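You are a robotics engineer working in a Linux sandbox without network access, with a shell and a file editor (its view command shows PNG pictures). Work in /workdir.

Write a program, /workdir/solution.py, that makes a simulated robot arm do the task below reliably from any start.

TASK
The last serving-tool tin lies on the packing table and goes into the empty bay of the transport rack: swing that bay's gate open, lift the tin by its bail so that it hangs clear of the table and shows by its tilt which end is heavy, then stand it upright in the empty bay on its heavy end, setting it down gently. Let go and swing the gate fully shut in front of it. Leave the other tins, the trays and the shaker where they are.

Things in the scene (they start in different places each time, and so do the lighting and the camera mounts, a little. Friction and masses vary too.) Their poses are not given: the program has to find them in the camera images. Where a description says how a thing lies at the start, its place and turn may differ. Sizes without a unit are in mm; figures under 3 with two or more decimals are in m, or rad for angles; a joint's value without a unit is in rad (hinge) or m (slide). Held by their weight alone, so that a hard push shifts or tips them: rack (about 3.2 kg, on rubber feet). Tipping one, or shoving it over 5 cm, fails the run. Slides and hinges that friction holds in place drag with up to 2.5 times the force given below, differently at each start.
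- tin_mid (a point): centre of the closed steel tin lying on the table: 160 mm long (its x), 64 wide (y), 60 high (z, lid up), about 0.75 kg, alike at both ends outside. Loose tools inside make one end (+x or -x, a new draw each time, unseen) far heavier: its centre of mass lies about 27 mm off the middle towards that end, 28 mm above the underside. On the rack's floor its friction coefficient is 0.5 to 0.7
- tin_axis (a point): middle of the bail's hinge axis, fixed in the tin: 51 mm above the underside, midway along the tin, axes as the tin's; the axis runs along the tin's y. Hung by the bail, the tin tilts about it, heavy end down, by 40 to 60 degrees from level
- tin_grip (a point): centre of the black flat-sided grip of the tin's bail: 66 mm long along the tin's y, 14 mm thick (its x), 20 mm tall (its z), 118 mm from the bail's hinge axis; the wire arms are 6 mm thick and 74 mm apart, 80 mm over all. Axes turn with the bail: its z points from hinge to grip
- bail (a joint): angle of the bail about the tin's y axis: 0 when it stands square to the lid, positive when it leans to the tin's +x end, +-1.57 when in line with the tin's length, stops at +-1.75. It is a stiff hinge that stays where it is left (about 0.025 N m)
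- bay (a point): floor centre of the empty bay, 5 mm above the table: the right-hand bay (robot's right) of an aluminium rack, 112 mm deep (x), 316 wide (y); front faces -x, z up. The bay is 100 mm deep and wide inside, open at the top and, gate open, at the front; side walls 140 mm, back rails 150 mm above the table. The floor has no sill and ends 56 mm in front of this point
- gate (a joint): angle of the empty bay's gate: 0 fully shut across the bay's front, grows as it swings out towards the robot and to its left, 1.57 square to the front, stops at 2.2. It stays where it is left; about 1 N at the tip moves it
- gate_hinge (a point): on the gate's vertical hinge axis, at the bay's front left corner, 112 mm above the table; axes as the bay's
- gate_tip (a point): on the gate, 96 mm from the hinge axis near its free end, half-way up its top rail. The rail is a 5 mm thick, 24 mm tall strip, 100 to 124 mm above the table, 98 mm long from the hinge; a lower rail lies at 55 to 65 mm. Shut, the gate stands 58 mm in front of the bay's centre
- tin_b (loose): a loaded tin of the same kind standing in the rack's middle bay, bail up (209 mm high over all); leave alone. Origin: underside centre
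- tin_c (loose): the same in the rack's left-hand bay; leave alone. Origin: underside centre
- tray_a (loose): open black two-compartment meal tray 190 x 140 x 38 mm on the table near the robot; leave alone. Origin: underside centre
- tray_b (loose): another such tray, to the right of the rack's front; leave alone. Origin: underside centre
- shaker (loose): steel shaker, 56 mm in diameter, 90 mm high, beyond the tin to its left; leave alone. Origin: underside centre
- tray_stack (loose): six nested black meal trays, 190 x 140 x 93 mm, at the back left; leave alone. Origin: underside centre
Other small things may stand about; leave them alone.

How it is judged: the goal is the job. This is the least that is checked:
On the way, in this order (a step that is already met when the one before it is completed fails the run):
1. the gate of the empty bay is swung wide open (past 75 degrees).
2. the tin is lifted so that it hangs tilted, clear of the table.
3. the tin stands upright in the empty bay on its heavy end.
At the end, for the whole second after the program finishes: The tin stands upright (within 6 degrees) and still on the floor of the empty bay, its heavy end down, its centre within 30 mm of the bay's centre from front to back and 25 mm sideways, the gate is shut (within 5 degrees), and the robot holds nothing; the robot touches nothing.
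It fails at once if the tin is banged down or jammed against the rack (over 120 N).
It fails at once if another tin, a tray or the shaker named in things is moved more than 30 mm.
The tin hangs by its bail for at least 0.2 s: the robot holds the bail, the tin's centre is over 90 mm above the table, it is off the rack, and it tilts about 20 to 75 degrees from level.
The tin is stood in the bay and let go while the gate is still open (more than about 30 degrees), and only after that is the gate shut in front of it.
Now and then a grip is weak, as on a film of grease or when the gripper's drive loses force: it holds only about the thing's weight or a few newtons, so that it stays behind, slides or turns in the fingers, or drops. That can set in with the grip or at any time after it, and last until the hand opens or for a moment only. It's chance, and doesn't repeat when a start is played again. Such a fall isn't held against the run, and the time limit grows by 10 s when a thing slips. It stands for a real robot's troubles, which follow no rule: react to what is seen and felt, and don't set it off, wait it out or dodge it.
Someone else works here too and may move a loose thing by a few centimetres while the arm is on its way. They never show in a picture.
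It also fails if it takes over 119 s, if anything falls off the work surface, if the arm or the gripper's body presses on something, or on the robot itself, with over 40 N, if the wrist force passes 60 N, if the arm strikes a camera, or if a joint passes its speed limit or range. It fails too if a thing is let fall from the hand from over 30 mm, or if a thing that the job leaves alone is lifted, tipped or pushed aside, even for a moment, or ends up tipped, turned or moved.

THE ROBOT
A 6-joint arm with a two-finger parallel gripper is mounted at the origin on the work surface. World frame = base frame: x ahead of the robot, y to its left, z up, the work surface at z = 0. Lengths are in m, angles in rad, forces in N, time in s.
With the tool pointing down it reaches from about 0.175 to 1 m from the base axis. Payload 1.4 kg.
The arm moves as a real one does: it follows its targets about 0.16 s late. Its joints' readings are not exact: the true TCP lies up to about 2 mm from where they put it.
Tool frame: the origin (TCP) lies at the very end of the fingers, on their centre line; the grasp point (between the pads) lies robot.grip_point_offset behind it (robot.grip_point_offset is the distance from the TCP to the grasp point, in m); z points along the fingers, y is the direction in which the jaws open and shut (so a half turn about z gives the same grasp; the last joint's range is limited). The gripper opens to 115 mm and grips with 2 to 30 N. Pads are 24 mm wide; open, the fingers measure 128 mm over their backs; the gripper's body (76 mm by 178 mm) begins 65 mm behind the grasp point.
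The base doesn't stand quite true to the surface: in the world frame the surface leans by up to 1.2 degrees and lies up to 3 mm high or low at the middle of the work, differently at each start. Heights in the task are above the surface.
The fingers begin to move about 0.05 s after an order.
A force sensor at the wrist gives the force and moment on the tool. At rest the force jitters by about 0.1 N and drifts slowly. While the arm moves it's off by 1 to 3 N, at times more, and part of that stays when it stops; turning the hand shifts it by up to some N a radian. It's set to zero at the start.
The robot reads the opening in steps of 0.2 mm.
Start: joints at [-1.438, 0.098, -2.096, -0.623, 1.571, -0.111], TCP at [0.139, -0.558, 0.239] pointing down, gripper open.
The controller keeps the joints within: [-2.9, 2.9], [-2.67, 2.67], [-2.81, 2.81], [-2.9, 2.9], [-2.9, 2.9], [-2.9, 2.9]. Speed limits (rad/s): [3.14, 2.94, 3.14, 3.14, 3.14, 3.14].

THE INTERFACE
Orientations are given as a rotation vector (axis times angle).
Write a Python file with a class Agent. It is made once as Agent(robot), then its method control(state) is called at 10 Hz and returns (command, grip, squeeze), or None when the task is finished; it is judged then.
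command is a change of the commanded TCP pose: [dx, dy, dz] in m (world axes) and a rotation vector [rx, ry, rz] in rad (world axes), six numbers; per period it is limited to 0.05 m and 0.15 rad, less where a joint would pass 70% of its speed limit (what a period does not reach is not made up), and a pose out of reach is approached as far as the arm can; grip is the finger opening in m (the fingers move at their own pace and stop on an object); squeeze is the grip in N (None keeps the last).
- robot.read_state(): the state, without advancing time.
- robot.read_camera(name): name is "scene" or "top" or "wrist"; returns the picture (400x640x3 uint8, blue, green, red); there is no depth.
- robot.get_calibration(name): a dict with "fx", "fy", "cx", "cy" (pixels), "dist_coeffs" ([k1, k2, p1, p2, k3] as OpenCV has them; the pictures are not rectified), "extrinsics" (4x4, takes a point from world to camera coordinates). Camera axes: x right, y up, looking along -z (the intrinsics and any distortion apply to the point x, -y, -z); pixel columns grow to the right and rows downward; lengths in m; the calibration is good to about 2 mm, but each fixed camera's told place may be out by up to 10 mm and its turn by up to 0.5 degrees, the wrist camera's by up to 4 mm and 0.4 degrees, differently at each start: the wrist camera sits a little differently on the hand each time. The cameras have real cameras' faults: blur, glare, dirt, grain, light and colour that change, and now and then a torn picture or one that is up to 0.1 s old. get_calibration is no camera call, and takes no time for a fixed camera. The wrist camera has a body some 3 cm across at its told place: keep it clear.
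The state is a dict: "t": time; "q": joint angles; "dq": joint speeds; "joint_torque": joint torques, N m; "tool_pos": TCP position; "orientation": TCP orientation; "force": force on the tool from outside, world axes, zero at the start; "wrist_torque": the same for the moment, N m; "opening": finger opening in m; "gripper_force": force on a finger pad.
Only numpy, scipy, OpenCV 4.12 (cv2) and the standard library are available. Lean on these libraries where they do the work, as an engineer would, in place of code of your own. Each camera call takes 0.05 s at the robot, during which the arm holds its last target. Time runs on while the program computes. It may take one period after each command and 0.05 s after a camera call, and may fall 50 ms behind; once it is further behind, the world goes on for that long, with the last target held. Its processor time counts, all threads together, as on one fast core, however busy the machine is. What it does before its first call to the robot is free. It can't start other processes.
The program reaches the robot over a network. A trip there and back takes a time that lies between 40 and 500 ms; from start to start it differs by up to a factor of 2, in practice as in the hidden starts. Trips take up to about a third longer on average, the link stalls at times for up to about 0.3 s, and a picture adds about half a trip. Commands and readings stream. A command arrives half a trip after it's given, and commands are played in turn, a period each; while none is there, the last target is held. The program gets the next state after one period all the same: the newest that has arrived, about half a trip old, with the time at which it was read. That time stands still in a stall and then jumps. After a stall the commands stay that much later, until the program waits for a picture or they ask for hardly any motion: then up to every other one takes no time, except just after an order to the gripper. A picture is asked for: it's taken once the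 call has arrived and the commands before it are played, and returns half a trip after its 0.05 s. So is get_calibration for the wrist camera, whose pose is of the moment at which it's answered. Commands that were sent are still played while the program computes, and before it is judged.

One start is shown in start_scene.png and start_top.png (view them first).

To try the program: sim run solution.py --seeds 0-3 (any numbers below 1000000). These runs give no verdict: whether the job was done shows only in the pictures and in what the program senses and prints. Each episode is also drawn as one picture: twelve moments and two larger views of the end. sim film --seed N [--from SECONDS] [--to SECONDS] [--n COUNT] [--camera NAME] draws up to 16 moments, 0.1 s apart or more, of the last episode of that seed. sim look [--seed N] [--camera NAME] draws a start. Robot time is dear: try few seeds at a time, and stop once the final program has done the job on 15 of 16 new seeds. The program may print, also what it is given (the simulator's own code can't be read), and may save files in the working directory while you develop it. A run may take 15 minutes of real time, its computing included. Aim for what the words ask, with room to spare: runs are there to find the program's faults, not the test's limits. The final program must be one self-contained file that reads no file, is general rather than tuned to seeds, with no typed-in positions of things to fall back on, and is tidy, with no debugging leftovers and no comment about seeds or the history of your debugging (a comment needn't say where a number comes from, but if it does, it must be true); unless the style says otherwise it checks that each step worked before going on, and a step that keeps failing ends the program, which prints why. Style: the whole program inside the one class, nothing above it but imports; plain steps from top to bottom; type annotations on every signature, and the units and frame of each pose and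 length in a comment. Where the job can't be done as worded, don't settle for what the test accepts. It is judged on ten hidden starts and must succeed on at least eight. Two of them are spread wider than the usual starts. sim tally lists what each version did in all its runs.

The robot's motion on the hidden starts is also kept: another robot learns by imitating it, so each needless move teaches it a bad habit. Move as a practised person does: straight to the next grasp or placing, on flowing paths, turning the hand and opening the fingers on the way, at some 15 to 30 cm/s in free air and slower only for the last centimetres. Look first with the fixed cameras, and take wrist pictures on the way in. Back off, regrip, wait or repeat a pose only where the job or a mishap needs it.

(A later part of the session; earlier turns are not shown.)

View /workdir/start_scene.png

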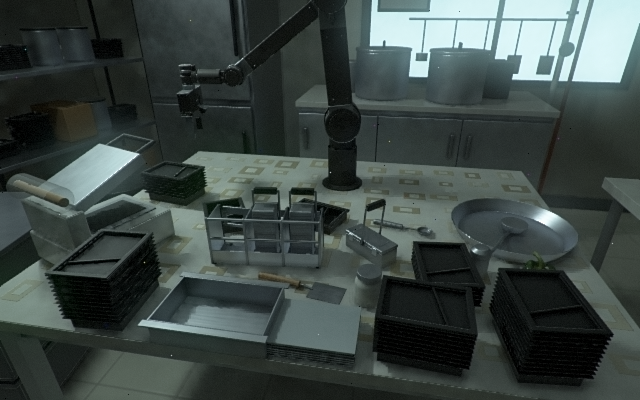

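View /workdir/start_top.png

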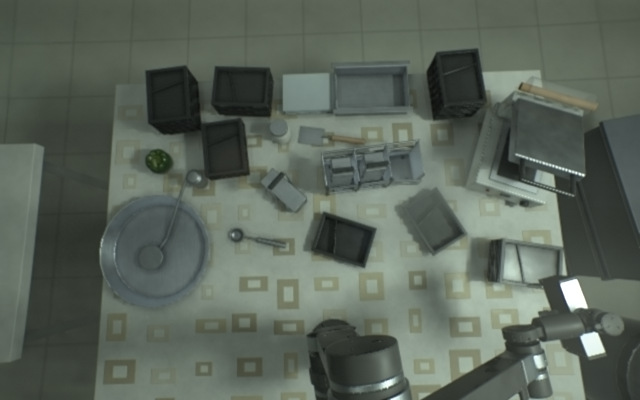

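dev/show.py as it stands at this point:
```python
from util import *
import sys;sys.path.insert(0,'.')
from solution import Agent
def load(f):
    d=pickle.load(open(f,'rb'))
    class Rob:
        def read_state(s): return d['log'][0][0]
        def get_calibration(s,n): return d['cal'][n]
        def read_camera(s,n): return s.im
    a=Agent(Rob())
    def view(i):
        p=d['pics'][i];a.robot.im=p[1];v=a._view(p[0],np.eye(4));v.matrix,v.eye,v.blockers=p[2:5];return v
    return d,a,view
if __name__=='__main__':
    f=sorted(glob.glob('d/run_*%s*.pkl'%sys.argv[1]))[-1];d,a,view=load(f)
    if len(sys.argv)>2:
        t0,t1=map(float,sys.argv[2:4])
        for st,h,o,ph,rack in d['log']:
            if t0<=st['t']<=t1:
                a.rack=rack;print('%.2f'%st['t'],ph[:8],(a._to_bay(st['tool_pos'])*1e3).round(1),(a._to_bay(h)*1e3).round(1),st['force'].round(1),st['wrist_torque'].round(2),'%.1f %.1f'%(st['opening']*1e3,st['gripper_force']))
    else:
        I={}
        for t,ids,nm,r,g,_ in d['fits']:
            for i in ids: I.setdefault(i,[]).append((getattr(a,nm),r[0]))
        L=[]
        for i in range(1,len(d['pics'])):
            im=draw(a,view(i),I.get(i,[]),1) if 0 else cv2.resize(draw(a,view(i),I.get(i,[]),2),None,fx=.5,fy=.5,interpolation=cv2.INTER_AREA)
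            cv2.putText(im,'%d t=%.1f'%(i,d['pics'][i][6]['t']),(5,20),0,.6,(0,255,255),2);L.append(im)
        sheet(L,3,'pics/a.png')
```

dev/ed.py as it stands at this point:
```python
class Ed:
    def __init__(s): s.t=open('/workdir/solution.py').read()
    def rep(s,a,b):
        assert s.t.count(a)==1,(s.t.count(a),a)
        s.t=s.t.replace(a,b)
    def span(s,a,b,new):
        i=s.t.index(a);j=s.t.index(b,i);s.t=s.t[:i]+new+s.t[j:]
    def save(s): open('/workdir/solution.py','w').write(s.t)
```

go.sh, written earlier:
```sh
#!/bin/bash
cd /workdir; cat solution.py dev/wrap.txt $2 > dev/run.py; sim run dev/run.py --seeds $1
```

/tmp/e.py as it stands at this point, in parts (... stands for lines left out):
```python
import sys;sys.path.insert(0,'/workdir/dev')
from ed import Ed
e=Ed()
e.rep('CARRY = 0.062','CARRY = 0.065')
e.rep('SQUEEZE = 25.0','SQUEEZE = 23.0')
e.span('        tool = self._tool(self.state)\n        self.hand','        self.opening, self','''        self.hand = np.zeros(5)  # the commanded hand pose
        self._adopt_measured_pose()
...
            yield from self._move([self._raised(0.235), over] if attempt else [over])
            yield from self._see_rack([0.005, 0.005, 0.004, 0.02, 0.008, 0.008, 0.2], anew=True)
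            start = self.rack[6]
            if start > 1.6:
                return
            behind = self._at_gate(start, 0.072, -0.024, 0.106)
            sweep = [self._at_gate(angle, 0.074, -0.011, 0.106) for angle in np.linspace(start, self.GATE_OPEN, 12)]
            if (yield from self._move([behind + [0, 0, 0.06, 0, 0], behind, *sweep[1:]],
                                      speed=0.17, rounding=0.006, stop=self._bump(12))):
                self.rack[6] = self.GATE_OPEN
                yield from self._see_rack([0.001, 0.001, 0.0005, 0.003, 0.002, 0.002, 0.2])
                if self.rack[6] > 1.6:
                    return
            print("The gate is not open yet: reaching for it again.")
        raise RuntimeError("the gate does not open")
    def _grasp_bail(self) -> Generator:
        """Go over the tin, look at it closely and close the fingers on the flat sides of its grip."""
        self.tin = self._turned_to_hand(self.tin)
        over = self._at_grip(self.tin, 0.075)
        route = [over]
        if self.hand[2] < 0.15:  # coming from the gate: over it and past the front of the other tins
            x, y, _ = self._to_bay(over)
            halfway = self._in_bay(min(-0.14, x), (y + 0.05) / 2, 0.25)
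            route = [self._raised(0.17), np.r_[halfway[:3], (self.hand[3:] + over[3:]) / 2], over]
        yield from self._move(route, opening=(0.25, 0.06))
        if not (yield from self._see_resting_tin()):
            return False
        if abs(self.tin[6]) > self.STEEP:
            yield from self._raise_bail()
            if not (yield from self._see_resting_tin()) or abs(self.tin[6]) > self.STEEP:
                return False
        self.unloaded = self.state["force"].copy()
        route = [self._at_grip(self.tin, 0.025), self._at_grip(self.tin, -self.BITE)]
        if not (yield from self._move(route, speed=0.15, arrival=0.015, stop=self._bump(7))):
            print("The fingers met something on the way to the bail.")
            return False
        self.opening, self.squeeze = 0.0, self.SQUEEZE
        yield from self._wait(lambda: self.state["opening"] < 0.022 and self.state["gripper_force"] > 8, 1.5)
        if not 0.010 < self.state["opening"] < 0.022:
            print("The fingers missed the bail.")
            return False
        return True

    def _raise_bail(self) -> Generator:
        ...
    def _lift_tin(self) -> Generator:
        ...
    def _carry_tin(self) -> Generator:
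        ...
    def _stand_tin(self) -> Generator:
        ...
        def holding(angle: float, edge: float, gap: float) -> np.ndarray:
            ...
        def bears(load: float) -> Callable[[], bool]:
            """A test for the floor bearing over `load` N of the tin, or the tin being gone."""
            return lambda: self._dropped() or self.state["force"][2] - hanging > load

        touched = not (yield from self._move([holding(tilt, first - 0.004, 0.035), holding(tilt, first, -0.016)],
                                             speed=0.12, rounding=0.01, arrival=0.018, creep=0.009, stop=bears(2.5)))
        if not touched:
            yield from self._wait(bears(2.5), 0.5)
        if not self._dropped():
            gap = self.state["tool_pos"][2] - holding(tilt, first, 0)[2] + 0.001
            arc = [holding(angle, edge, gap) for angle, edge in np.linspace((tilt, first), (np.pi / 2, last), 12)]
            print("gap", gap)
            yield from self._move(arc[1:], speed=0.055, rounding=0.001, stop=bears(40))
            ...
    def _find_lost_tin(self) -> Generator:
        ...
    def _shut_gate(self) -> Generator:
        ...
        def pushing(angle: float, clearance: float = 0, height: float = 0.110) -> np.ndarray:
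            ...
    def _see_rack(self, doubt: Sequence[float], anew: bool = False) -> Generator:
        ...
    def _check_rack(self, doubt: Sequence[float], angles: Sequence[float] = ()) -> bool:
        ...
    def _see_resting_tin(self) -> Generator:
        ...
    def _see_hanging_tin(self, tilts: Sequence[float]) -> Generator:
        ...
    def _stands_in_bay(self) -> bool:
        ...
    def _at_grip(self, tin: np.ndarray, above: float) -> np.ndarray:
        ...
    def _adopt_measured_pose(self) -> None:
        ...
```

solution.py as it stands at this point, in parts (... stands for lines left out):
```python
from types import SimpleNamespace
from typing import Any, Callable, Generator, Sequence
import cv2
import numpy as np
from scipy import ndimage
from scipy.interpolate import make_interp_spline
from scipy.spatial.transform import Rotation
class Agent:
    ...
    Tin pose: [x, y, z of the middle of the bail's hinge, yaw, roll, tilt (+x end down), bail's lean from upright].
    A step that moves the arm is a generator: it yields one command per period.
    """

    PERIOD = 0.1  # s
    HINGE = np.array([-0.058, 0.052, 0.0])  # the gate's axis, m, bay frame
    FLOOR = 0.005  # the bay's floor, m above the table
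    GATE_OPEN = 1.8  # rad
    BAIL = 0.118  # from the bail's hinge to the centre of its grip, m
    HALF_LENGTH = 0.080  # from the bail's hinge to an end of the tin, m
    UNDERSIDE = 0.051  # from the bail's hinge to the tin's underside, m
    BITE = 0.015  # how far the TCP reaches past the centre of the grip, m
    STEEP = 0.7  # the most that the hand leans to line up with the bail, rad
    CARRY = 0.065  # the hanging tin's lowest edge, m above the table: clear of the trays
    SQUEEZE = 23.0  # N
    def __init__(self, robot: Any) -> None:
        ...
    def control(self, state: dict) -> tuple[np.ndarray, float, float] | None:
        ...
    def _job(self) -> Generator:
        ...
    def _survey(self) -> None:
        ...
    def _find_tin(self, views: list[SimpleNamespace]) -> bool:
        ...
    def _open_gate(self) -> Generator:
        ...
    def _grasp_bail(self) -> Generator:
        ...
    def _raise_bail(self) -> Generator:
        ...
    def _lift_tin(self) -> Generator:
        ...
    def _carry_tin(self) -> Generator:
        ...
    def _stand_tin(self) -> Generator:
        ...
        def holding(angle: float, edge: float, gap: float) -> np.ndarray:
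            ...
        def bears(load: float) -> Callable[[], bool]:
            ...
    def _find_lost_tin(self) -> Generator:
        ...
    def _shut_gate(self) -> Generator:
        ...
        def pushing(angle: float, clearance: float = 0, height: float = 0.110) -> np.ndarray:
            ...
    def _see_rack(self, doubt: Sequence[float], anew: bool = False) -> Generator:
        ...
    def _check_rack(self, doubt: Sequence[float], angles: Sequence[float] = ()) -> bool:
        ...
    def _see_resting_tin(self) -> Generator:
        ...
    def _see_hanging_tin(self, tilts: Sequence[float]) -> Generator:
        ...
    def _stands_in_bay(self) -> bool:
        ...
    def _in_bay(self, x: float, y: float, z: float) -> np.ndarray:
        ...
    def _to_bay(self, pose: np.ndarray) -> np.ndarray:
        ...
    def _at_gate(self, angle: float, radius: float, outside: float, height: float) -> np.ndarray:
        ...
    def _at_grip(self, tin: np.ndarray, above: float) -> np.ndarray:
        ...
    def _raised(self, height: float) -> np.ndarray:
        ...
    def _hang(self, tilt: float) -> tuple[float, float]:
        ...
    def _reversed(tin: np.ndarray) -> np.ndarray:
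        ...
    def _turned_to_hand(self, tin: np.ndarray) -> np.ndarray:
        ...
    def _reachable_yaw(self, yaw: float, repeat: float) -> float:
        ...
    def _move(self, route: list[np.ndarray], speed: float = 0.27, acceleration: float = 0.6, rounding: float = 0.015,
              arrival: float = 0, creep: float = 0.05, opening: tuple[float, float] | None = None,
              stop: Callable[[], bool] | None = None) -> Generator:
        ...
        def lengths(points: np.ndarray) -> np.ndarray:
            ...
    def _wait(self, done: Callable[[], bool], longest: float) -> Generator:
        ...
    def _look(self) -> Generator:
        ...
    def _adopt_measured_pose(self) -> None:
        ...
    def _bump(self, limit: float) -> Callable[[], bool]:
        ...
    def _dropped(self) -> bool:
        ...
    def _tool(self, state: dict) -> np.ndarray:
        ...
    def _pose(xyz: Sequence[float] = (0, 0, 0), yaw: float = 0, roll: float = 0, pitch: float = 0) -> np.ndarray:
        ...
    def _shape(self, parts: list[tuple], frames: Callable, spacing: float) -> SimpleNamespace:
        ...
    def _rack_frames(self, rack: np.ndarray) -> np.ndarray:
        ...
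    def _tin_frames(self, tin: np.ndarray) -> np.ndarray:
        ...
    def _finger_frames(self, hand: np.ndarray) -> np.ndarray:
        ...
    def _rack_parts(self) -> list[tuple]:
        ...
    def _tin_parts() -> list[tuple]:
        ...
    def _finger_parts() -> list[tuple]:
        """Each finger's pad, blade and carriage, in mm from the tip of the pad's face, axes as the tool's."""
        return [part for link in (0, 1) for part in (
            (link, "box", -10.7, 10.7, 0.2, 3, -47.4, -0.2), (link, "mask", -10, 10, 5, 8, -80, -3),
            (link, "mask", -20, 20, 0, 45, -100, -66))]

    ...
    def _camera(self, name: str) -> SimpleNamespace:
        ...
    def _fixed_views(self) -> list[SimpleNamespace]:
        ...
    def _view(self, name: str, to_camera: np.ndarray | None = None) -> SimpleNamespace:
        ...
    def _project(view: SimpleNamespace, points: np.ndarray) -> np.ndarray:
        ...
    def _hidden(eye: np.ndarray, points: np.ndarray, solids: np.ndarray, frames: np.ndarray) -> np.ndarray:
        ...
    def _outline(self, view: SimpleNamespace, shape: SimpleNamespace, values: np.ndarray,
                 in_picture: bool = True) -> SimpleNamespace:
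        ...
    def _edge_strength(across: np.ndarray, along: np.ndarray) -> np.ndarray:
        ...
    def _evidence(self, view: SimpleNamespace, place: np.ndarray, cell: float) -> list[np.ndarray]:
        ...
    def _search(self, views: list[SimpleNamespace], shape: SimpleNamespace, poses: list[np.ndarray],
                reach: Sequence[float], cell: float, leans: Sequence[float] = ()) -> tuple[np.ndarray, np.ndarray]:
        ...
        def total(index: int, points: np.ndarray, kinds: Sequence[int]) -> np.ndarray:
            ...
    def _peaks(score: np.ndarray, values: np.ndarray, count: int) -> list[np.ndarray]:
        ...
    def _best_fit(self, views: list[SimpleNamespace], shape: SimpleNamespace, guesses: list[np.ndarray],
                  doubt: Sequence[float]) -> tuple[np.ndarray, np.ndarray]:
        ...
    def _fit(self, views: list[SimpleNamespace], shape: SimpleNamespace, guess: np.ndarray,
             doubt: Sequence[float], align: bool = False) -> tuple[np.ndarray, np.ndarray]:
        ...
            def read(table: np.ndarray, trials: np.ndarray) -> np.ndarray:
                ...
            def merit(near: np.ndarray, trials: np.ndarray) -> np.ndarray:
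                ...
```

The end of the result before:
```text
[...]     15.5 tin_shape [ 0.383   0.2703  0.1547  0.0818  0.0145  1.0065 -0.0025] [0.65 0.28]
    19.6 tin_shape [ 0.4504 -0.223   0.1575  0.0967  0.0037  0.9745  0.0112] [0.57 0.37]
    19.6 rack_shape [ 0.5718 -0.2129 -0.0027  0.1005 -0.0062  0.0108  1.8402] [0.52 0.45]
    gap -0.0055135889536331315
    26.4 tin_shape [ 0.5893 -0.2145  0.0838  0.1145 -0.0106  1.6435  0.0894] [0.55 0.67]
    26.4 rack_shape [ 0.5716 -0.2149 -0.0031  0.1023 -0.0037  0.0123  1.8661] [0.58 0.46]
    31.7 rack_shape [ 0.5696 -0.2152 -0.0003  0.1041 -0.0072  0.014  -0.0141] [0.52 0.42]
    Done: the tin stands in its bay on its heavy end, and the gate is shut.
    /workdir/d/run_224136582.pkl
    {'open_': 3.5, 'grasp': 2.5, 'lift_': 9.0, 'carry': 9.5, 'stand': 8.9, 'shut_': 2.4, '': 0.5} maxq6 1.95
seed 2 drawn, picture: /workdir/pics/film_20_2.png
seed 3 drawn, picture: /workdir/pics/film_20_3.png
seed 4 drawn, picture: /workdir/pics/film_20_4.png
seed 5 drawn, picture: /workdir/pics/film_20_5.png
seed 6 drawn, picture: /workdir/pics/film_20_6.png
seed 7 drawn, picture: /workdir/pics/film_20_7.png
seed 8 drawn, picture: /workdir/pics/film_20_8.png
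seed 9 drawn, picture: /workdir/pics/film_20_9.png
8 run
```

```bash
cd /workdir; cat > dev/t5.py <<'E'
from show import *
L=[]
for k in ['0215','9174','7114']:
    d,a,view=load(glob.glob('d/run_*%s.pkl'%k)[0])
    fs=[f for f in d['fits'] if f[2]=='rack_shape']
    for f in (fs[1],fs[-2]): L.append(draw(a,view(f[1][0]),[(a.rack_shape,f[3][0])],2,(160,130,560,400)))
sheet(L,2,'pics/a.png')
E
python3 dev/t5.py
```

View /workdir/pics/a.png

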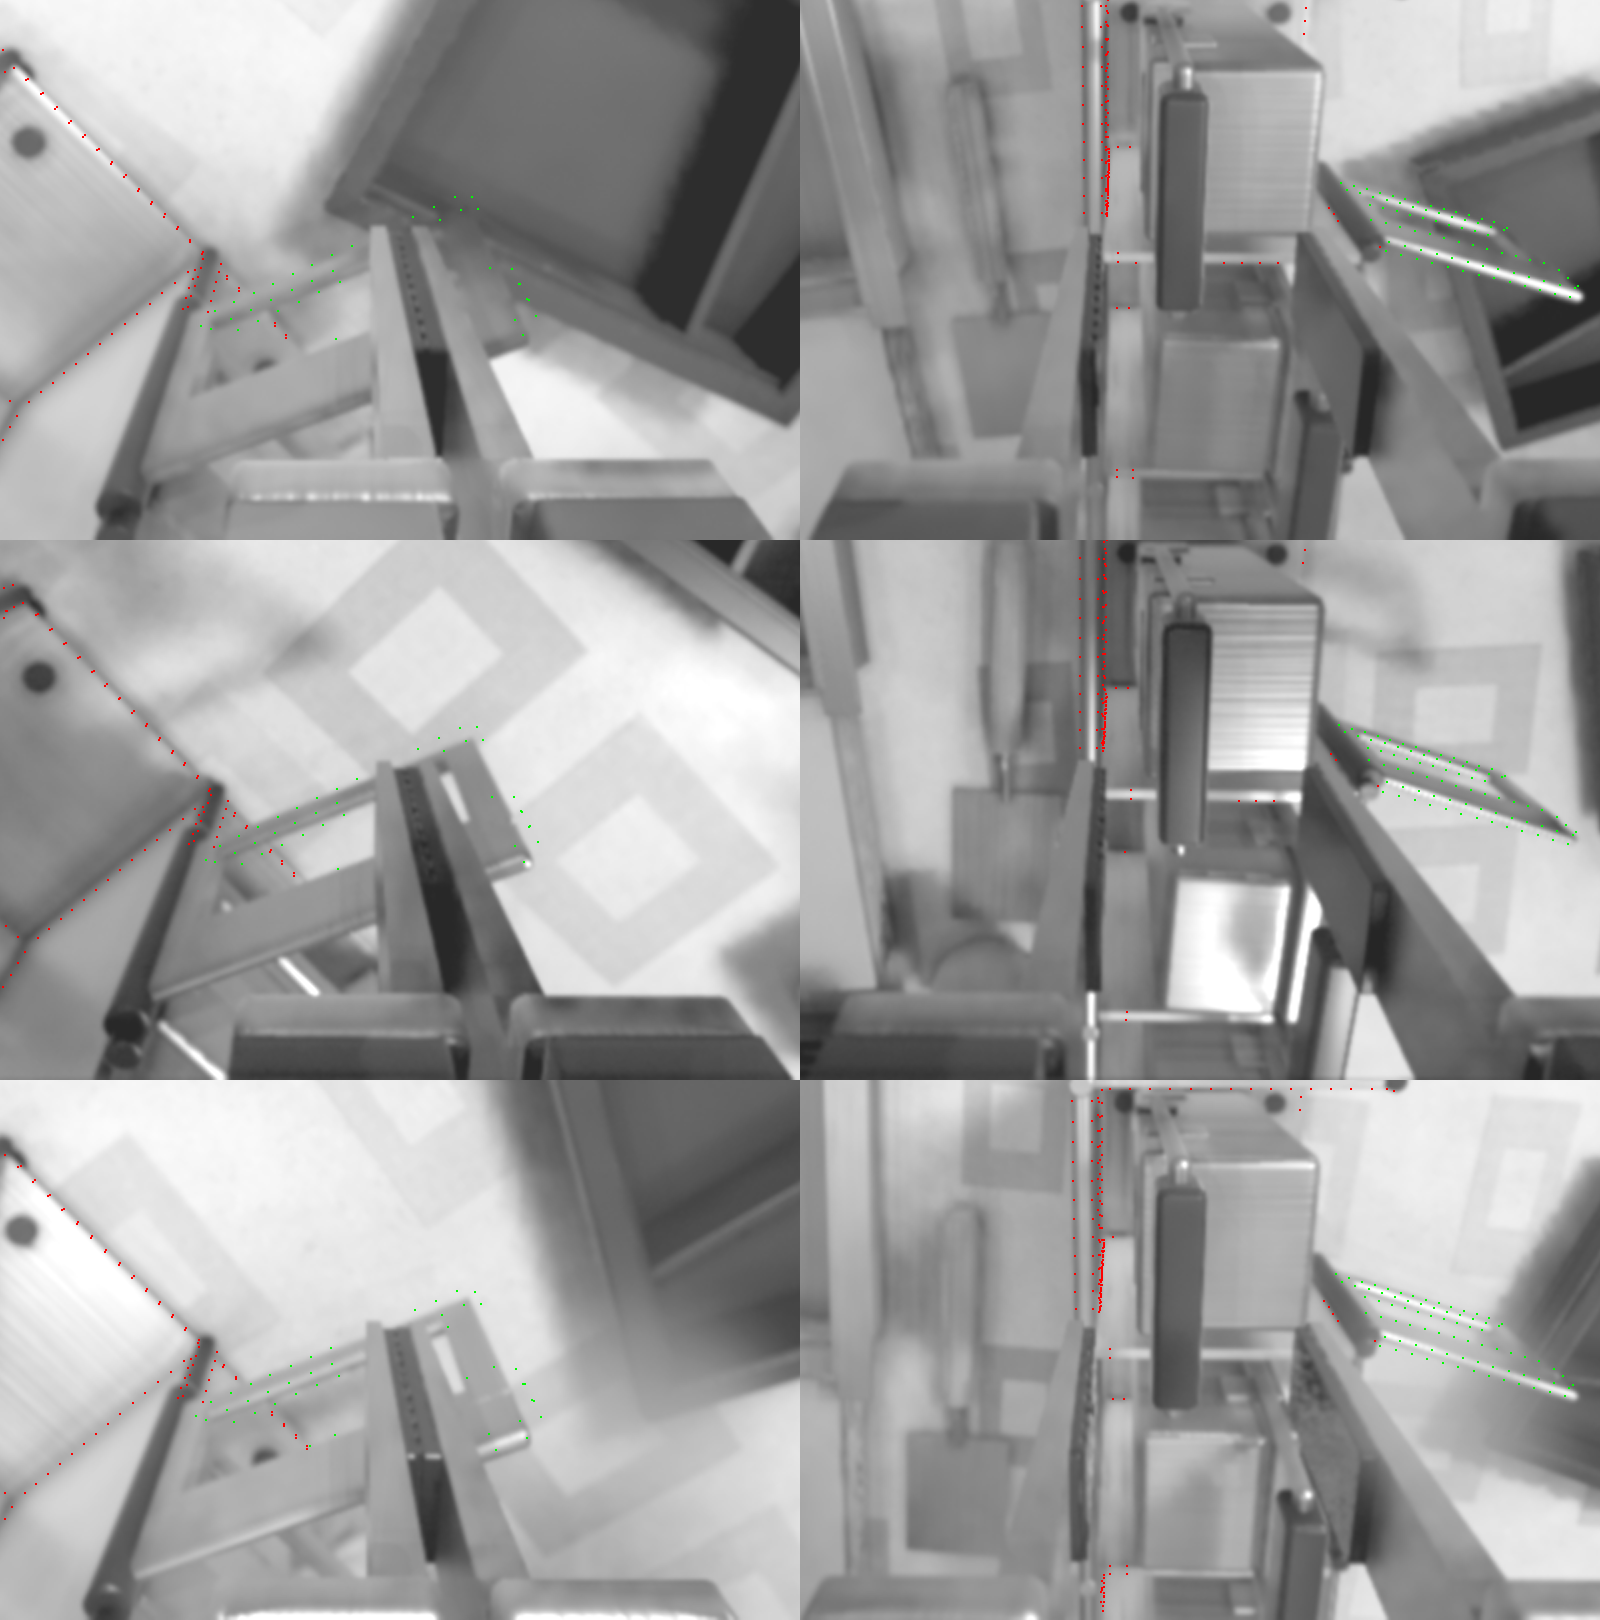

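```bash
cd /workdir; cat > /tmp/e.py <<'E'
import sys;sys.path.insert(0,'/workdir/dev')
from ed import Ed
e=Ed()
e.rep('"mask", -20, 20, 0, 45, -100, -66)','"mask", -13, 13, 0, 45, -100, -77)')
e.rep('''            if (yield from self._move([behind + [0, 0, 0.06, 0, 0], behind, *sweep[1:]],
                                      speed=0.17, rounding=0.006, stop=self._bump(12))):''','''            away = self._at_gate(self.GATE_OPEN, 0.074, -0.015, 0.175)
            if (yield from self._move([behind + [0, 0, 0.06, 0, 0], behind, *sweep[1:], away],
                                      speed=0.18, rounding=0.005, stop=self._bump(12))):''')
e.rep('GATE_OPEN = 1.8 ','GATE_OPEN = 1.83 ')
e.span('        if self.hand[2] < 0.15:','        yield from self._move(route, opening','''        if np.linalg.norm(over[:2] - self.hand[:2]) > 0.2:  # rise first, and pass in front of the other tins
            x, y, _ = (2 * self._to_bay(self.hand) + self._to_bay(over)) / 3
            route.insert(0, np.r_[self._in_bay(min(-0.14, x), y, 0.25)[:3], (2 * self.hand[3:] + over[3:]) / 3])
''')
e.rep('            print("gap", gap)\n','')
e.save()
E
python3 /tmp/e.py
cat > dev/weak.txt <<'E'
import os as _os
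VERB=True
_SC=SCEN
def HOOK(s,st,r,ph):
    if not hasattr(s,'sc'):
        for k in range(99):
            try: _os.mkdir('/workdir/d/lock%d'%k); break
            except FileExistsError: pass
        s.sc=_SC[k%len(_SC)]; s.t0=None; s.mode=0; print('SCENARIO',s.sc)
    if ph==s.sc[0] and s.t0 is None: s.t0=len(s.D['log'])
    if s.mode==0 and s.t0 is not None and len(s.D['log'])>=s.t0+s.sc[1]: s.mode=1; s.n=0; print('WEAK at',st['t'])
    if s.mode==1:
        s.n+=1
        if r[1]>0.01 or s.n>s.sc[2]: s.mode=2
        else: return r[0],r[1],2.0
    return r
E
cat > dev/weak.sh <<'E'
#!/bin/bash
cd /workdir; rm -rf d/lock*; sed "s/=SCEN/=$2/" dev/weak.txt > /tmp/w.txt; dev/go.sh $1 /tmp/w.txt
E
chmod +x dev/weak.sh; dev/weak.sh 10-13 "[('_lift_tin',7,999),('_carry_tin',3,999),('_carry_tin',16,999),('_stand_tin',10,999)]"
```

```text
seed 10: ran (43.33 s, 3.16 s of it while the program computed)
  peaks (forces smoothed over 0.04 s; joint_speed as a share of its limit): {'wrist_N': 7.9, 'joint_speed': 0.31}
  printed:
    0.1 fingers [-0.0034 -0.0012  0.0002  0.1151] [0.67 0.72]
    0.1 rough_rack [ 0.6147 -0.3263  0.0001 -0.1088  0.0055  0.0038  0.3592] [0.47 0.44]
    0.1 rough_rack [ 0.6147 -0.3294 -0.0002 -0.1049  0.0068  0.0036  0.3864] [0.47 0.41]
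    0.1 rough_tin [ 0.4228  0.2315  0.0541  2.5747 -0.0008 -0.0032  0.0798] [0.48 0.7 ]
    SCENARIO ('_carry_tin', 3, 999)
    5.0 rack_shape [ 0.6074 -0.3368 -0.0036 -0.0887  0.0076  0.0076  0.3222] [0.57 0.55]
    8.3 rack_shape [ 0.6074 -0.3361 -0.0043 -0.0897  0.0055  0.008   1.8617] [0.51 0.4 ]
    12.3 tin_shape [ 0.4124  0.2246  0.0505  2.5775  0.002  -0.0086  0.0541] [0.61 0.66]
    16.3 tin_shape [ 0.4114  0.2234  0.1505  2.5836  0.0029 -1.05   -0.0015] [0.53 0.39]
    WEAK at 16.725
    The tin slipped out of the fingers on the way.
    18.6 tin_shape [ 0.4457  0.1911  0.0788  2.5998  0.002  -1.6004 -0.6127] [0.5  0.65]
    18.6 rack_shape [ 0.6124 -0.3338 -0.004  -0.0929  0.0061  0.0093  0.4   ] [0.56 0.  ]
    21.9 tin_shape [ 0.4409  0.1915  0.0753  2.5955 -0.0307 -1.5469 -0.5876] [0.54 0.66]
    26.3 tin_shape [ 0.4413  0.1938  0.1574  2.6033 -0.0027 -0.9782 -0.0072] [0.55 0.36]
    30.3 tin_shape [ 0.4893 -0.3212  0.1581  3.052  -0.0026 -0.9754 -0.0109] [0.52 0.38]
    30.3 rack_shape [ 0.6063 -0.336  -0.0069 -0.0902  0.0038  0.013   1.8538] [0.5  0.51]
    36.7 tin_shape [ 0.6367 -0.3421  0.0785 -0.0933 -0.0004  1.519  -0.0206] [0.56 0.71]
    36.7 rack_shape [ 0.6054 -0.3379 -0.0042 -0.0896  0.0067  0.0151  1.8496] [0.52 0.53]
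    41.8 rack_shape [ 0.6059 -0.3368 -0.0055 -0.0848  0.0049  0.0165  0.0148] [0.41 0.38]
    Done: the tin stands in its bay on its heavy end, and the gate is shut.
    /workdir/d/run_224211053.pkl
    {'open_': 5.4, 'grasp': 3.0, 'lift_': 8.1, 'carry': 8.6, 'find_': 2.6, 'stand': 8.6, 'shut_': 4.0, '': 1.2} maxq6 2.25
seed 11: ran (53.03 s, 11.97 s of it while the program computed)
  peaks (forces smoothed over 0.04 s; joint_speed as a share of its limit): {'wrist_N': 8.05, 'joint_speed': 0.61}
  printed:
    0.1 fingers [-0.0043  0.0024 -0.0008  0.1151] [0.69 0.74]
    0.1 rough_rack [ 0.5407 -0.2873 -0.0013 -0.1303 -0.0058 -0.0106  0.0977] [0.43 0.61]
    0.1 rough_rack [ 0.5439 -0.2894 -0.0032 -0.1286 -0.0093 -0.0205  0.0652] [0.45 0.59]
    0.1 rough_tin [ 0.513   0.1255  0.0485  1.8346 -0.0005  0.0013  0.3024] [0.49 0.45]
    SCENARIO ('_carry_tin', 16, 999)
    5.4 rack_shape [ 0.5479 -0.284   0.0008 -0.1184 -0.002  -0.0079  0.0675] [0.53 0.51]
    9.1 rack_shape [ 0.5498 -0.282  -0.0017 -0.1291  0.0001 -0.0076  1.8163] [0.52 0.33]
    12.6 tin_shape [ 0.5209  0.124   0.0436  1.8569  0.0102 -0.0055  0.3066] [0.65 0.63]
    17.1 tin_shape [ 0.5197  0.1237  0.1541  1.8712  0.0206 -0.9137 -0.0046] [0.59 0.25]
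    WEAK at 18.7583
    The tin slipped out of the fingers on the way.
    21.2 tin_shape [ 0.3676 -0.0051  0.0746  2.1079 -0.0022  0.3187  0.4849] [0.57 0.26]
    21.2 rack_shape [ 0.5556 -0.2816 -0.0012 -0.1206 -0.0032 -0.0153  1.8094] [0.47 0.35]
    25.0 tin_shape [ 0.3668  0.0188  0.0682  2.1805 -0.074   0.2837  0.8374] [0.46 0.1 ]
    25.6 tin_shape [ 0.369   0.0132  0.0603  2.1928 -0.0736  0.3327  0.8455] [0.51 0.12]
    The tin is not where it was.
    27.6 tin_shape [ 0.3951 -0.0123  0.0544  2.1234  0.0752 -0.0318  0.6715] [0.65 0.22]
    30.4 tin_shape [ 0.3298  0.0451  0.092   0.4735  0.114  -1.6012 -3.319 ] [0.47 0.38]
    30.4 rack_shape [ 0.5559 -0.2841 -0.0012 -0.1272 -0.0066 -0.0227  1.7441] [0.49 0.36]
    34.7 tin_shape [ 0.3365  0.0077  0.0964  3.7083 -0.1364  1.6798  3.0057] [0.47 0.16]
    35.2 tin_shape [ 0.3362  0.008   0.0969  3.7085 -0.1351  1.6781  3.0059] [0.44 0.15]
    The tin is not where it was.
    36.7 tin_shape [ 0.3628 -0.0006  0.0739  2.1235  0.0577  0.0586  0.9183] [0.6  0.25]
    36.7 rack_shape [ 0.5585 -0.2813 -0.0015 -0.1238 -0.009  -0.0276  1.7902] [0.52 0.37]
    40.9 tin_shape [0.3866 0.0085 0.0816 2.122  0.0846 0.092  0.568 ] [0.64 0.14]
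    41.5 tin_shape [0.385  0.0084 0.0676 2.1239 0.0838 0.004  0.5568] [0.63 0.13]
    The tin is not where it was.
    43.3 tin_shape [ 0.3909 -0.0027  0.0736  2.1268  0.0672 -0.2632  0.6479] [0.61 0.2 ]
    46.1 tin_shape [ 0.3835 -0.0105  0.0449  2.1268  0.0038  0.0179  1.7709] [0.59 0.23]
    49.2 tin_shape [ 0.3699 -0.0062  0.1043  2.1264  0.0063 -0.0176  0.5321] [0.74 0.2 ]
    49.2 rough_tin [ 0.3795  0.0143  0.0507  1.8419 -0.0009  0.0002 -0.1469] [0.36 0.1 ]
    Gave up: the tin cannot be found.
    /workdir/d/run_224228480.pkl
    {'open_': 4.5, 'grasp': 2.5, 'lift_': 8.3, 'carry': 8.3, 'find_': 1.9, '': 0.5} maxq6 2.11
seed 12: ran (46.68 s, 3.23 s of it while the program computed)
  peaks (forces smoothed over 0.04 s; joint_speed as a share of its limit): {'wrist_N': 8.24, 'joint_speed': 0.33}
  printed:
    0.1 fingers [ 0.0002  0.0008 -0.0041  0.1151] [0.63 0.54]
    0.1 rough_rack [ 0.6079 -0.1601  0.0022 -0.0959 -0.007  -0.0117  0.2389] [0.49 0.46]
    0.1 rough_rack [ 0.6051 -0.1587  0.0036 -0.1028 -0.0063 -0.0194  0.2461] [0.51 0.48]
    0.1 rough_tin [0.4631 0.2306 0.0511 2.6916 0.0028 0.0029 0.1592] [0.5  0.66]
    SCENARIO ('_lift_tin', 7, 999)
    5.1 rack_shape [ 0.6028 -0.1638  0.0042 -0.0829 -0.005  -0.0234  0.2531] [0.57 0.46]
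    8.4 rack_shape [ 0.6027 -0.1625  0.0036 -0.0885 -0.0062 -0.0199  1.8796] [0.5  0.31]
    12.4 tin_shape [0.456  0.2237 0.0407 2.7009 0.014  0.005  0.1324] [0.64 0.58]
    WEAK at 15.0333
    The bail slipped out of the fingers during the lift.
    16.9 tin_shape [ 0.5109  0.1955  0.0487  2.6853  0.0192 -0.0034 -1.0112] [0.61 0.49]
    16.9 rack_shape [ 0.6045 -0.1609  0.004  -0.0857 -0.007  -0.013   1.8266] [0.57 0.38]
    19.8 tin_shape [ 0.5095  0.1944  0.0486  2.6971  0.0135  0.0014 -0.9714] [0.55 0.5 ]
    The bail has fallen over: raising it.
    25.1 tin_shape [ 0.5     0.1995  0.0457  2.6897  0.0002 -0.0323 -0.1198] [0.61 0.5 ]
    28.9 tin_shape [ 0.5     0.1992  0.1618  2.6873  0.0075  1.047  -0.001 ] [0.48 0.33]
    34.0 tin_shape [ 0.477  -0.1481  0.1636 -0.0961 -0.0016  0.9357 -0.0038] [0.53 0.47]
    34.0 rack_shape [ 0.6034 -0.1621  0.0027 -0.0823 -0.0049 -0.0144  1.7961] [0.52 0.32]
    40.1 tin_shape [ 0.6176 -0.1601  0.0878 -0.0719  0.0017  1.63    0.079 ] [0.62 0.73]
    40.1 rack_shape [ 0.6035 -0.1642  0.0014 -0.0807 -0.005  -0.0161  1.844 ] [0.68 0.36]
    45.2 rack_shape [ 0.6026 -0.1641  0.0032 -0.0821 -0.0112 -0.0142 -0.0076] [0.57 0.44]
    Done: the tin stands in its bay on its heavy end, and the gate is shut.
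    /workdir/d/run_224212530.pkl
    {'open_': 4.7, 'grasp': 6.6, 'lift_': 8.0, 'find_': 1.1, 'carry': 8.8, 'stand': 8.1, 'shut_': 4.2, '': 1.2} maxq6 2.06
seed 13: ran (34.17 s, 1.47 s of it while the program computed)
  peaks (forces smoothed over 0.04 s; joint_speed as a share of its limit): {'wrist_N': 8.06, 'joint_speed': 0.33}
  printed:
    0.1 fingers [-0.0012  0.0032 -0.0038  0.1151] [0.72 0.71]
    0.1 rough_rack [ 0.6353 -0.17    0.0007 -0.071   0.0054  0.0011  0.2764] [0.51 0.48]
    0.1 rough_rack [ 0.6347 -0.1705  0.0017 -0.0721  0.007   0.003   0.2751] [0.51 0.49]
    0.1 rough_tin [ 0.4701  0.2978  0.0531  2.5774 -0.0014 -0.0005 -0.1577] [0.43 0.57]
    SCENARIO ('_stand_tin', 10, 999)
    5.6 rack_shape [ 0.6276 -0.1728 -0.0042 -0.0555  0.004   0.0119  0.2812] [0.52 0.63]
    9.2 rack_shape [ 0.6274 -0.1714 -0.0053 -0.0603  0.0048  0.0127  1.8458] [0.48 0.35]
    13.2 tin_shape [ 0.4633  0.2954  0.0467  2.5871 -0.0007 -0.0024 -0.1643] [0.66 0.68]
    17.4 tin_shape [ 0.4637  0.2917  0.1503  2.5842 -0.0169  0.9579  0.0042] [0.57 0.39]
    22.2 tin_shape [ 0.5054 -0.1646  0.1602 -0.0723 -0.0034  0.9973  0.0048] [0.52 0.47]
    22.2 rack_shape [ 0.6274 -0.1714 -0.0059 -0.059   0.0052  0.0104  1.823 ] [0.49 0.37]
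    WEAK at 23.35
    27.4 tin_shape [ 0.6559 -0.1773  0.0777 -0.0391 -0.0062  1.5872  0.033 ] [0.54 0.67]
    27.4 rack_shape [ 0.6284 -0.1736 -0.0059 -0.0557  0.0059  0.0097  1.8407] [0.55 0.43]
    32.6 rack_shape [ 0.6265 -0.1732 -0.0043 -0.0578  0.0028  0.0147 -0.0052] [0.52 0.41]
    Done: the tin stands in its bay on its heavy end, and the gate is shut.
    /workdir/d/run_224203288.pkl
    {'open_': 4.2, 'grasp': 3.0, 'lift_': 8.7, 'carry': 9.2, 'stand': 8.9, 'shut_': 4.3, '': 0.3} maxq6 2.02
seed 10 drawn, picture: /workdir/pics/film_24_10.png
seed 11 drawn, picture: /workdir/pics/film_24_11.png
seed 12 drawn, picture: /workdir/pics/film_24_12.png
seed 13 drawn, picture: /workdir/pics/film_24_13.png
4 run
```

```bash
cd /workdir; cat > dev/raw.py <<'E'
from show import *
d,a,view=load(glob.glob('d/run_*%s*.pkl'%sys.argv[1])[0])
L=[]
for i in map(int,sys.argv[2:]):
    L.append((255*(d['pics'][i][1]/255.)**.7).astype(np.uint8))
    L.append(cv2.resize(draw(a,view(i),[(getattr(a,f[2]),f[3][0]) for f in d['fits'] if i in f[1]],2),None,fx=.5,fy=.5,interpolation=cv2.INTER_AREA))
sheet(L,2,'pics/a.png')
E
python3 dev/raw.py 8480 7 8 10 12; python3 dev/show.py 8480 18.5 20.5;python3 dev/show.py 3288 23 26
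```

View /workdir/pics/a.png

View /workdir/pics/film_24_11.png

```text
18.57 _carry_t [-178.6  349.2  266.4] [-212.4  215.9  265.7] [-0.2  0.9 -6.8] [ 0.09 -0.03 -0.01] 13.9 23.0
18.68 _carry_t [-185.2  324.   266.3] [-219.2  189.8  265.7] [ 0.4  0.9 -8.2] [ 0.03 -0.03  0.02] 13.9 23.0
18.76 _carry_t [-190.7  302.8  266.3] [-225.9  163.7  265.7] [ 0.3  0.9 -6.6] [ 0.03 -0.02 -0.02] 13.9 23.0
18.88 _carry_t [-198.4  272.6  266.5] [-232.6  137.6  265.7] [ 2.2 -0.2 -6.8] [-0.01  0.   -0.01] 13.9 23.0
18.97 _carry_t [-204.4  248.7  266.5] [-238.8  111.4  265.7] [-0.3  1.1 -6.7] [-0.01 -0.02 -0.  ] 13.9 23.0
19.07 _carry_t [-211.2  220.4  267.1] [-241.3   85.9  265.7] [ 0.4  0.9 -4.9] [0.06 0.05 0.  ] 14.1 2.0
19.17 _carry_t [-216.4  196.4  268.3] [-238.2   60.7  265.7] [0.1 1.9 2. ] [ 0.02  0.   -0.01] 8.0 0.0
19.27 _find_lo [-222.7  167.8  269.6] [-237.8   63.4  266.3] [0.4 0.5 0.6] [0.02 0.02 0.  ] 0.8 0.0
19.37 _find_lo [-228.8  143.8  269.6] [-236.4   71.6  267.8] [0.1 0.1 0.1] [0.04 0.01 0.01] 0.5 0.0
19.48 _find_lo [-235.4  115.8  269.3] [-234.2   85.2  270.4] [-0.1  0.4 -1. ] [ 0.03  0.02 -0.  ] 0.5 0.0
19.57 _find_lo [-238.3   90.6  269.5] [-231.1  104.3  274.1] [-1.1  1.4 -0.5] [0.02 0.03 0.  ] 0.5 0.0
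19.67 _find_lo [-237.6   71.7  269.4] [-227.2  128.5  278.7] [ 0.3 -0.7  0.4] [-0.07  0.04  0.01] 8.0 0.0
19.77 _find_lo [-236.8   66.4  268.5] [-223.3  152.7  283.3] [ 0.6 -0.4 -0.2] [-0.04  0.02 -0.  ] 24.2 0.0
19.88 _find_lo [-235.8   72.8  269.1] [-220.2  171.8  287. ] [-0.3 -0.2 -0.7] [ 0.    0.02 -0.02] 39.9 0.0
19.98 _find_lo [-233.6   85.9  271.6] [-217.9  185.5  289.6] [-0.6  0.7 -0.4] [-0.02  0.01  0.01] 55.8 0.0
20.05 _find_lo [-231.5   99.3  273.8] [-216.6  193.6  291.1] [-0.1 -0.1  0.5] [-0.02  0.02  0.01] 67.8 0.0
20.18 _find_lo [-227.2  126.9  279. ] [-216.2  196.4  291.6] [ 1.  -0.1 -0.2] [ 0.01  0.   -0.01] 87.7 0.0
20.27 _find_lo [-223.4  149.7  283.9] [-216.2  196.4  291.6] [0.3 1.1 1.6] [ 0.05 -0.    0.  ] 103.6 0.0
20.37 _find_lo [-220.5  167.7  287.6] [-216.2  196.4  291.6] [1.1 0.3 0.7] [ 0.04  0.   -0.01] 113.2 0.0
20.47 _find_lo [-218.3  182.6  290.4] [-216.2  196.4  291.6] [0.4 1.4 0. ] [ 0.05 -0.   -0.02] 114.8 0.0
23.04 _stand_t [-99.8  -0.  258.5] [-48.6  -0.2 233.8] [ 0.3  0.8 -7.8] [ 0.01  0.01 -0.01] 13.8 23.0
23.07 _stand_t [-97.1  -0.  257.2] [-45.2  -0.2 222.5] [ 0.7  1.6 -8.7] [ 0.    0.01 -0.02] 13.8 23.0
23.25 _stand_t [-77.   -0.  248.4] [-44.1  -0.2 211.2] [-0.5  0.2 -7.8] [ 0.01  0.02 -0.02] 13.8 23.0
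23.35 _stand_t [-65.9  -0.1 244. ] [-43.6  -0.2 204.8] [ 1.2  0.2 -8.3] [ 0.03 -0.06 -0.03] 13.8 23.0
23.45 _stand_t [-58.5  -0.2 240.5] [-43.4  -0.2 203.4] [ 1.2 -0.3 -8.1] [ 0.03 -0.07 -0.  ] 13.8 23.0
23.55 _stand_t [-52.8  -0.1 236.9] [-43.4  -0.2 202.5] [-0.1  0.6 -6.7] [0.07 0.12 0.01] 13.8 23.0
23.65 _stand_t [-46.7  -0.4 229.5] [-43.3  -0.2 201.6] [ 1.6 -0.3 -7. ] [-0.06 -0.17  0.  ] 13.8 23.0
23.71 _stand_t [-44.4  -0.6 223.5] [-42.4  -0.2 204.4] [ 1.3  0.1 -4. ] [ 0.02 -0.04 -0.04] 14.1 2.0
23.71 _stand_t [-44.4  -0.6 223.5] [-40.8  -0.2 209.7] [ 1.3  0.1 -4. ] [ 0.02 -0.04 -0.04] 14.1 2.0
23.94 _stand_t [-42.3  -0.8 206.6] [-39.1  -0.2 214.9] [-0.8 -0.3  3.5] [-0.04  0.12  0.03] 14.1 2.0
24.04 _stand_t [-42.6  -0.6 204.9] [-37.5  -0.2 220.2] [-0.4  0.2  3.8] [-0.04  0.12  0.02] 14.1 2.0
24.15 _stand_t [-42.5  -0.6 204.4] [-35.   -0.2 224.3] [-0.4  0.2  3.6] [-0.06  0.1   0.01] 14.1 2.0
24.25 _stand_t [-42.6  -0.4 203.7] [-29.6  -0.2 224. ] [-0.2  0.   3.7] [-0.05  0.09  0.01] 14.1 2.0
24.35 _stand_t [-42.9  -0.1 203.6] [-24.1  -0.2 223.4] [0.5 0.2 0.9] [-0.12  0.03  0.03] 13.9 2.0
24.45 _stand_t [-43.2   0.5 205.1] [-18.7  -0.2 222.6] [ 0.   0.3 -4.4] [-0.05 -0.01 -0.01] 14.1 2.0
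24.55 _stand_t [-41.    0.4 210.8] [-13.3  -0.2 221.6] [ 0.  -0.2 -4.2] [-0.02  0.09 -0.02] 14.1 2.0
24.65 _stand_t [-38.1   0.1 217.8] [ -8.   -0.2 220.3] [ 0.6  0.3 -4.2] [ 0.01  0.07 -0.01] 14.2 2.0
24.74 _stand_t [-35.2  -0.1 222.8] [ -2.7  -0.2 218.9] [-0.  -0.5 -3.9] [-0.01  0.07 -0.  ] 14.1 2.0
24.85 _stand_t [-30.1  -0.2 225.5] [  2.6  -0.2 217.2] [-0.1  0.5 -3.5] [ 0.02  0.07 -0.02] 14.1 1.9
24.94 _stand_t [-24.9  -0.3 225.2] [  7.7  -0.2 215.3] [0.3 1.5 0.4] [ 0.04  0.08 -0.01] 14.1 2.1
25.05 _stand_t [-18.3  -0.5 224.4] [ 12.8  -0.2 213.2] [0.5 0.7 2.6] [ 0.05 -0.01 -0.  ] 14.2 2.2
25.14 _stand_t [-13.2  -0.6 223.6] [ 17.8  -0.2 210.9] [1.  0.5 4.8] [ 0.05 -0.1  -0.  ] 14.4 2.2
25.25 _stand_t [ -7.4  -0.5 222.4] [ 20.4  -0.2 209.6] [1.6 0.5 5. ] [ 0.06 -0.15 -0.  ] 14.5 2.2
25.35 _stand_t [ -2.3  -0.5 220.8] [ 20.4  -0.2 209.6] [1.3 0.9 5. ] [ 0.02 -0.2  -0.01] 14.7 2.2
25.45 _stand_t [  2.9  -0.5 219.2] [ 20.4  -0.2 209.6] [1.8 0.5 5.3] [ 0.03 -0.24 -0.01] 15.0 2.2
25.55 _stand_t [  8.   -0.4 217.3] [ 20.4  -0.2 209.6] [2.  0.1 4.6] [ 0.01 -0.27 -0.02] 15.3 2.2
25.64 _stand_t [ 12.7  -0.4 215.5] [ 20.4  -0.2 209.6] [ 2.  -0.6  5.1] [ 0.01 -0.31 -0.02] 15.6 2.3
25.75 _stand_t [ 18.1  -0.5 213.5] [ 20.4  -0.2 209.6] [2.7 0.2 8.4] [ 0.03 -0.25  0.01] 15.1 23.0
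25.85 _stand_t [ 20.3  -0.3 210.8] [ 20.4  -0.2 212.5] [1.6 0.4 1.2] [ 0.   -0.18 -0.01] 22.6 0.4
25.94 _stand_t [ 20.   -0.  208.6] [ 20.3  -0.1 221. ] [ 1.   0.8 -0.6] [-0.01 -0.07 -0.01] 36.3 0.2
```

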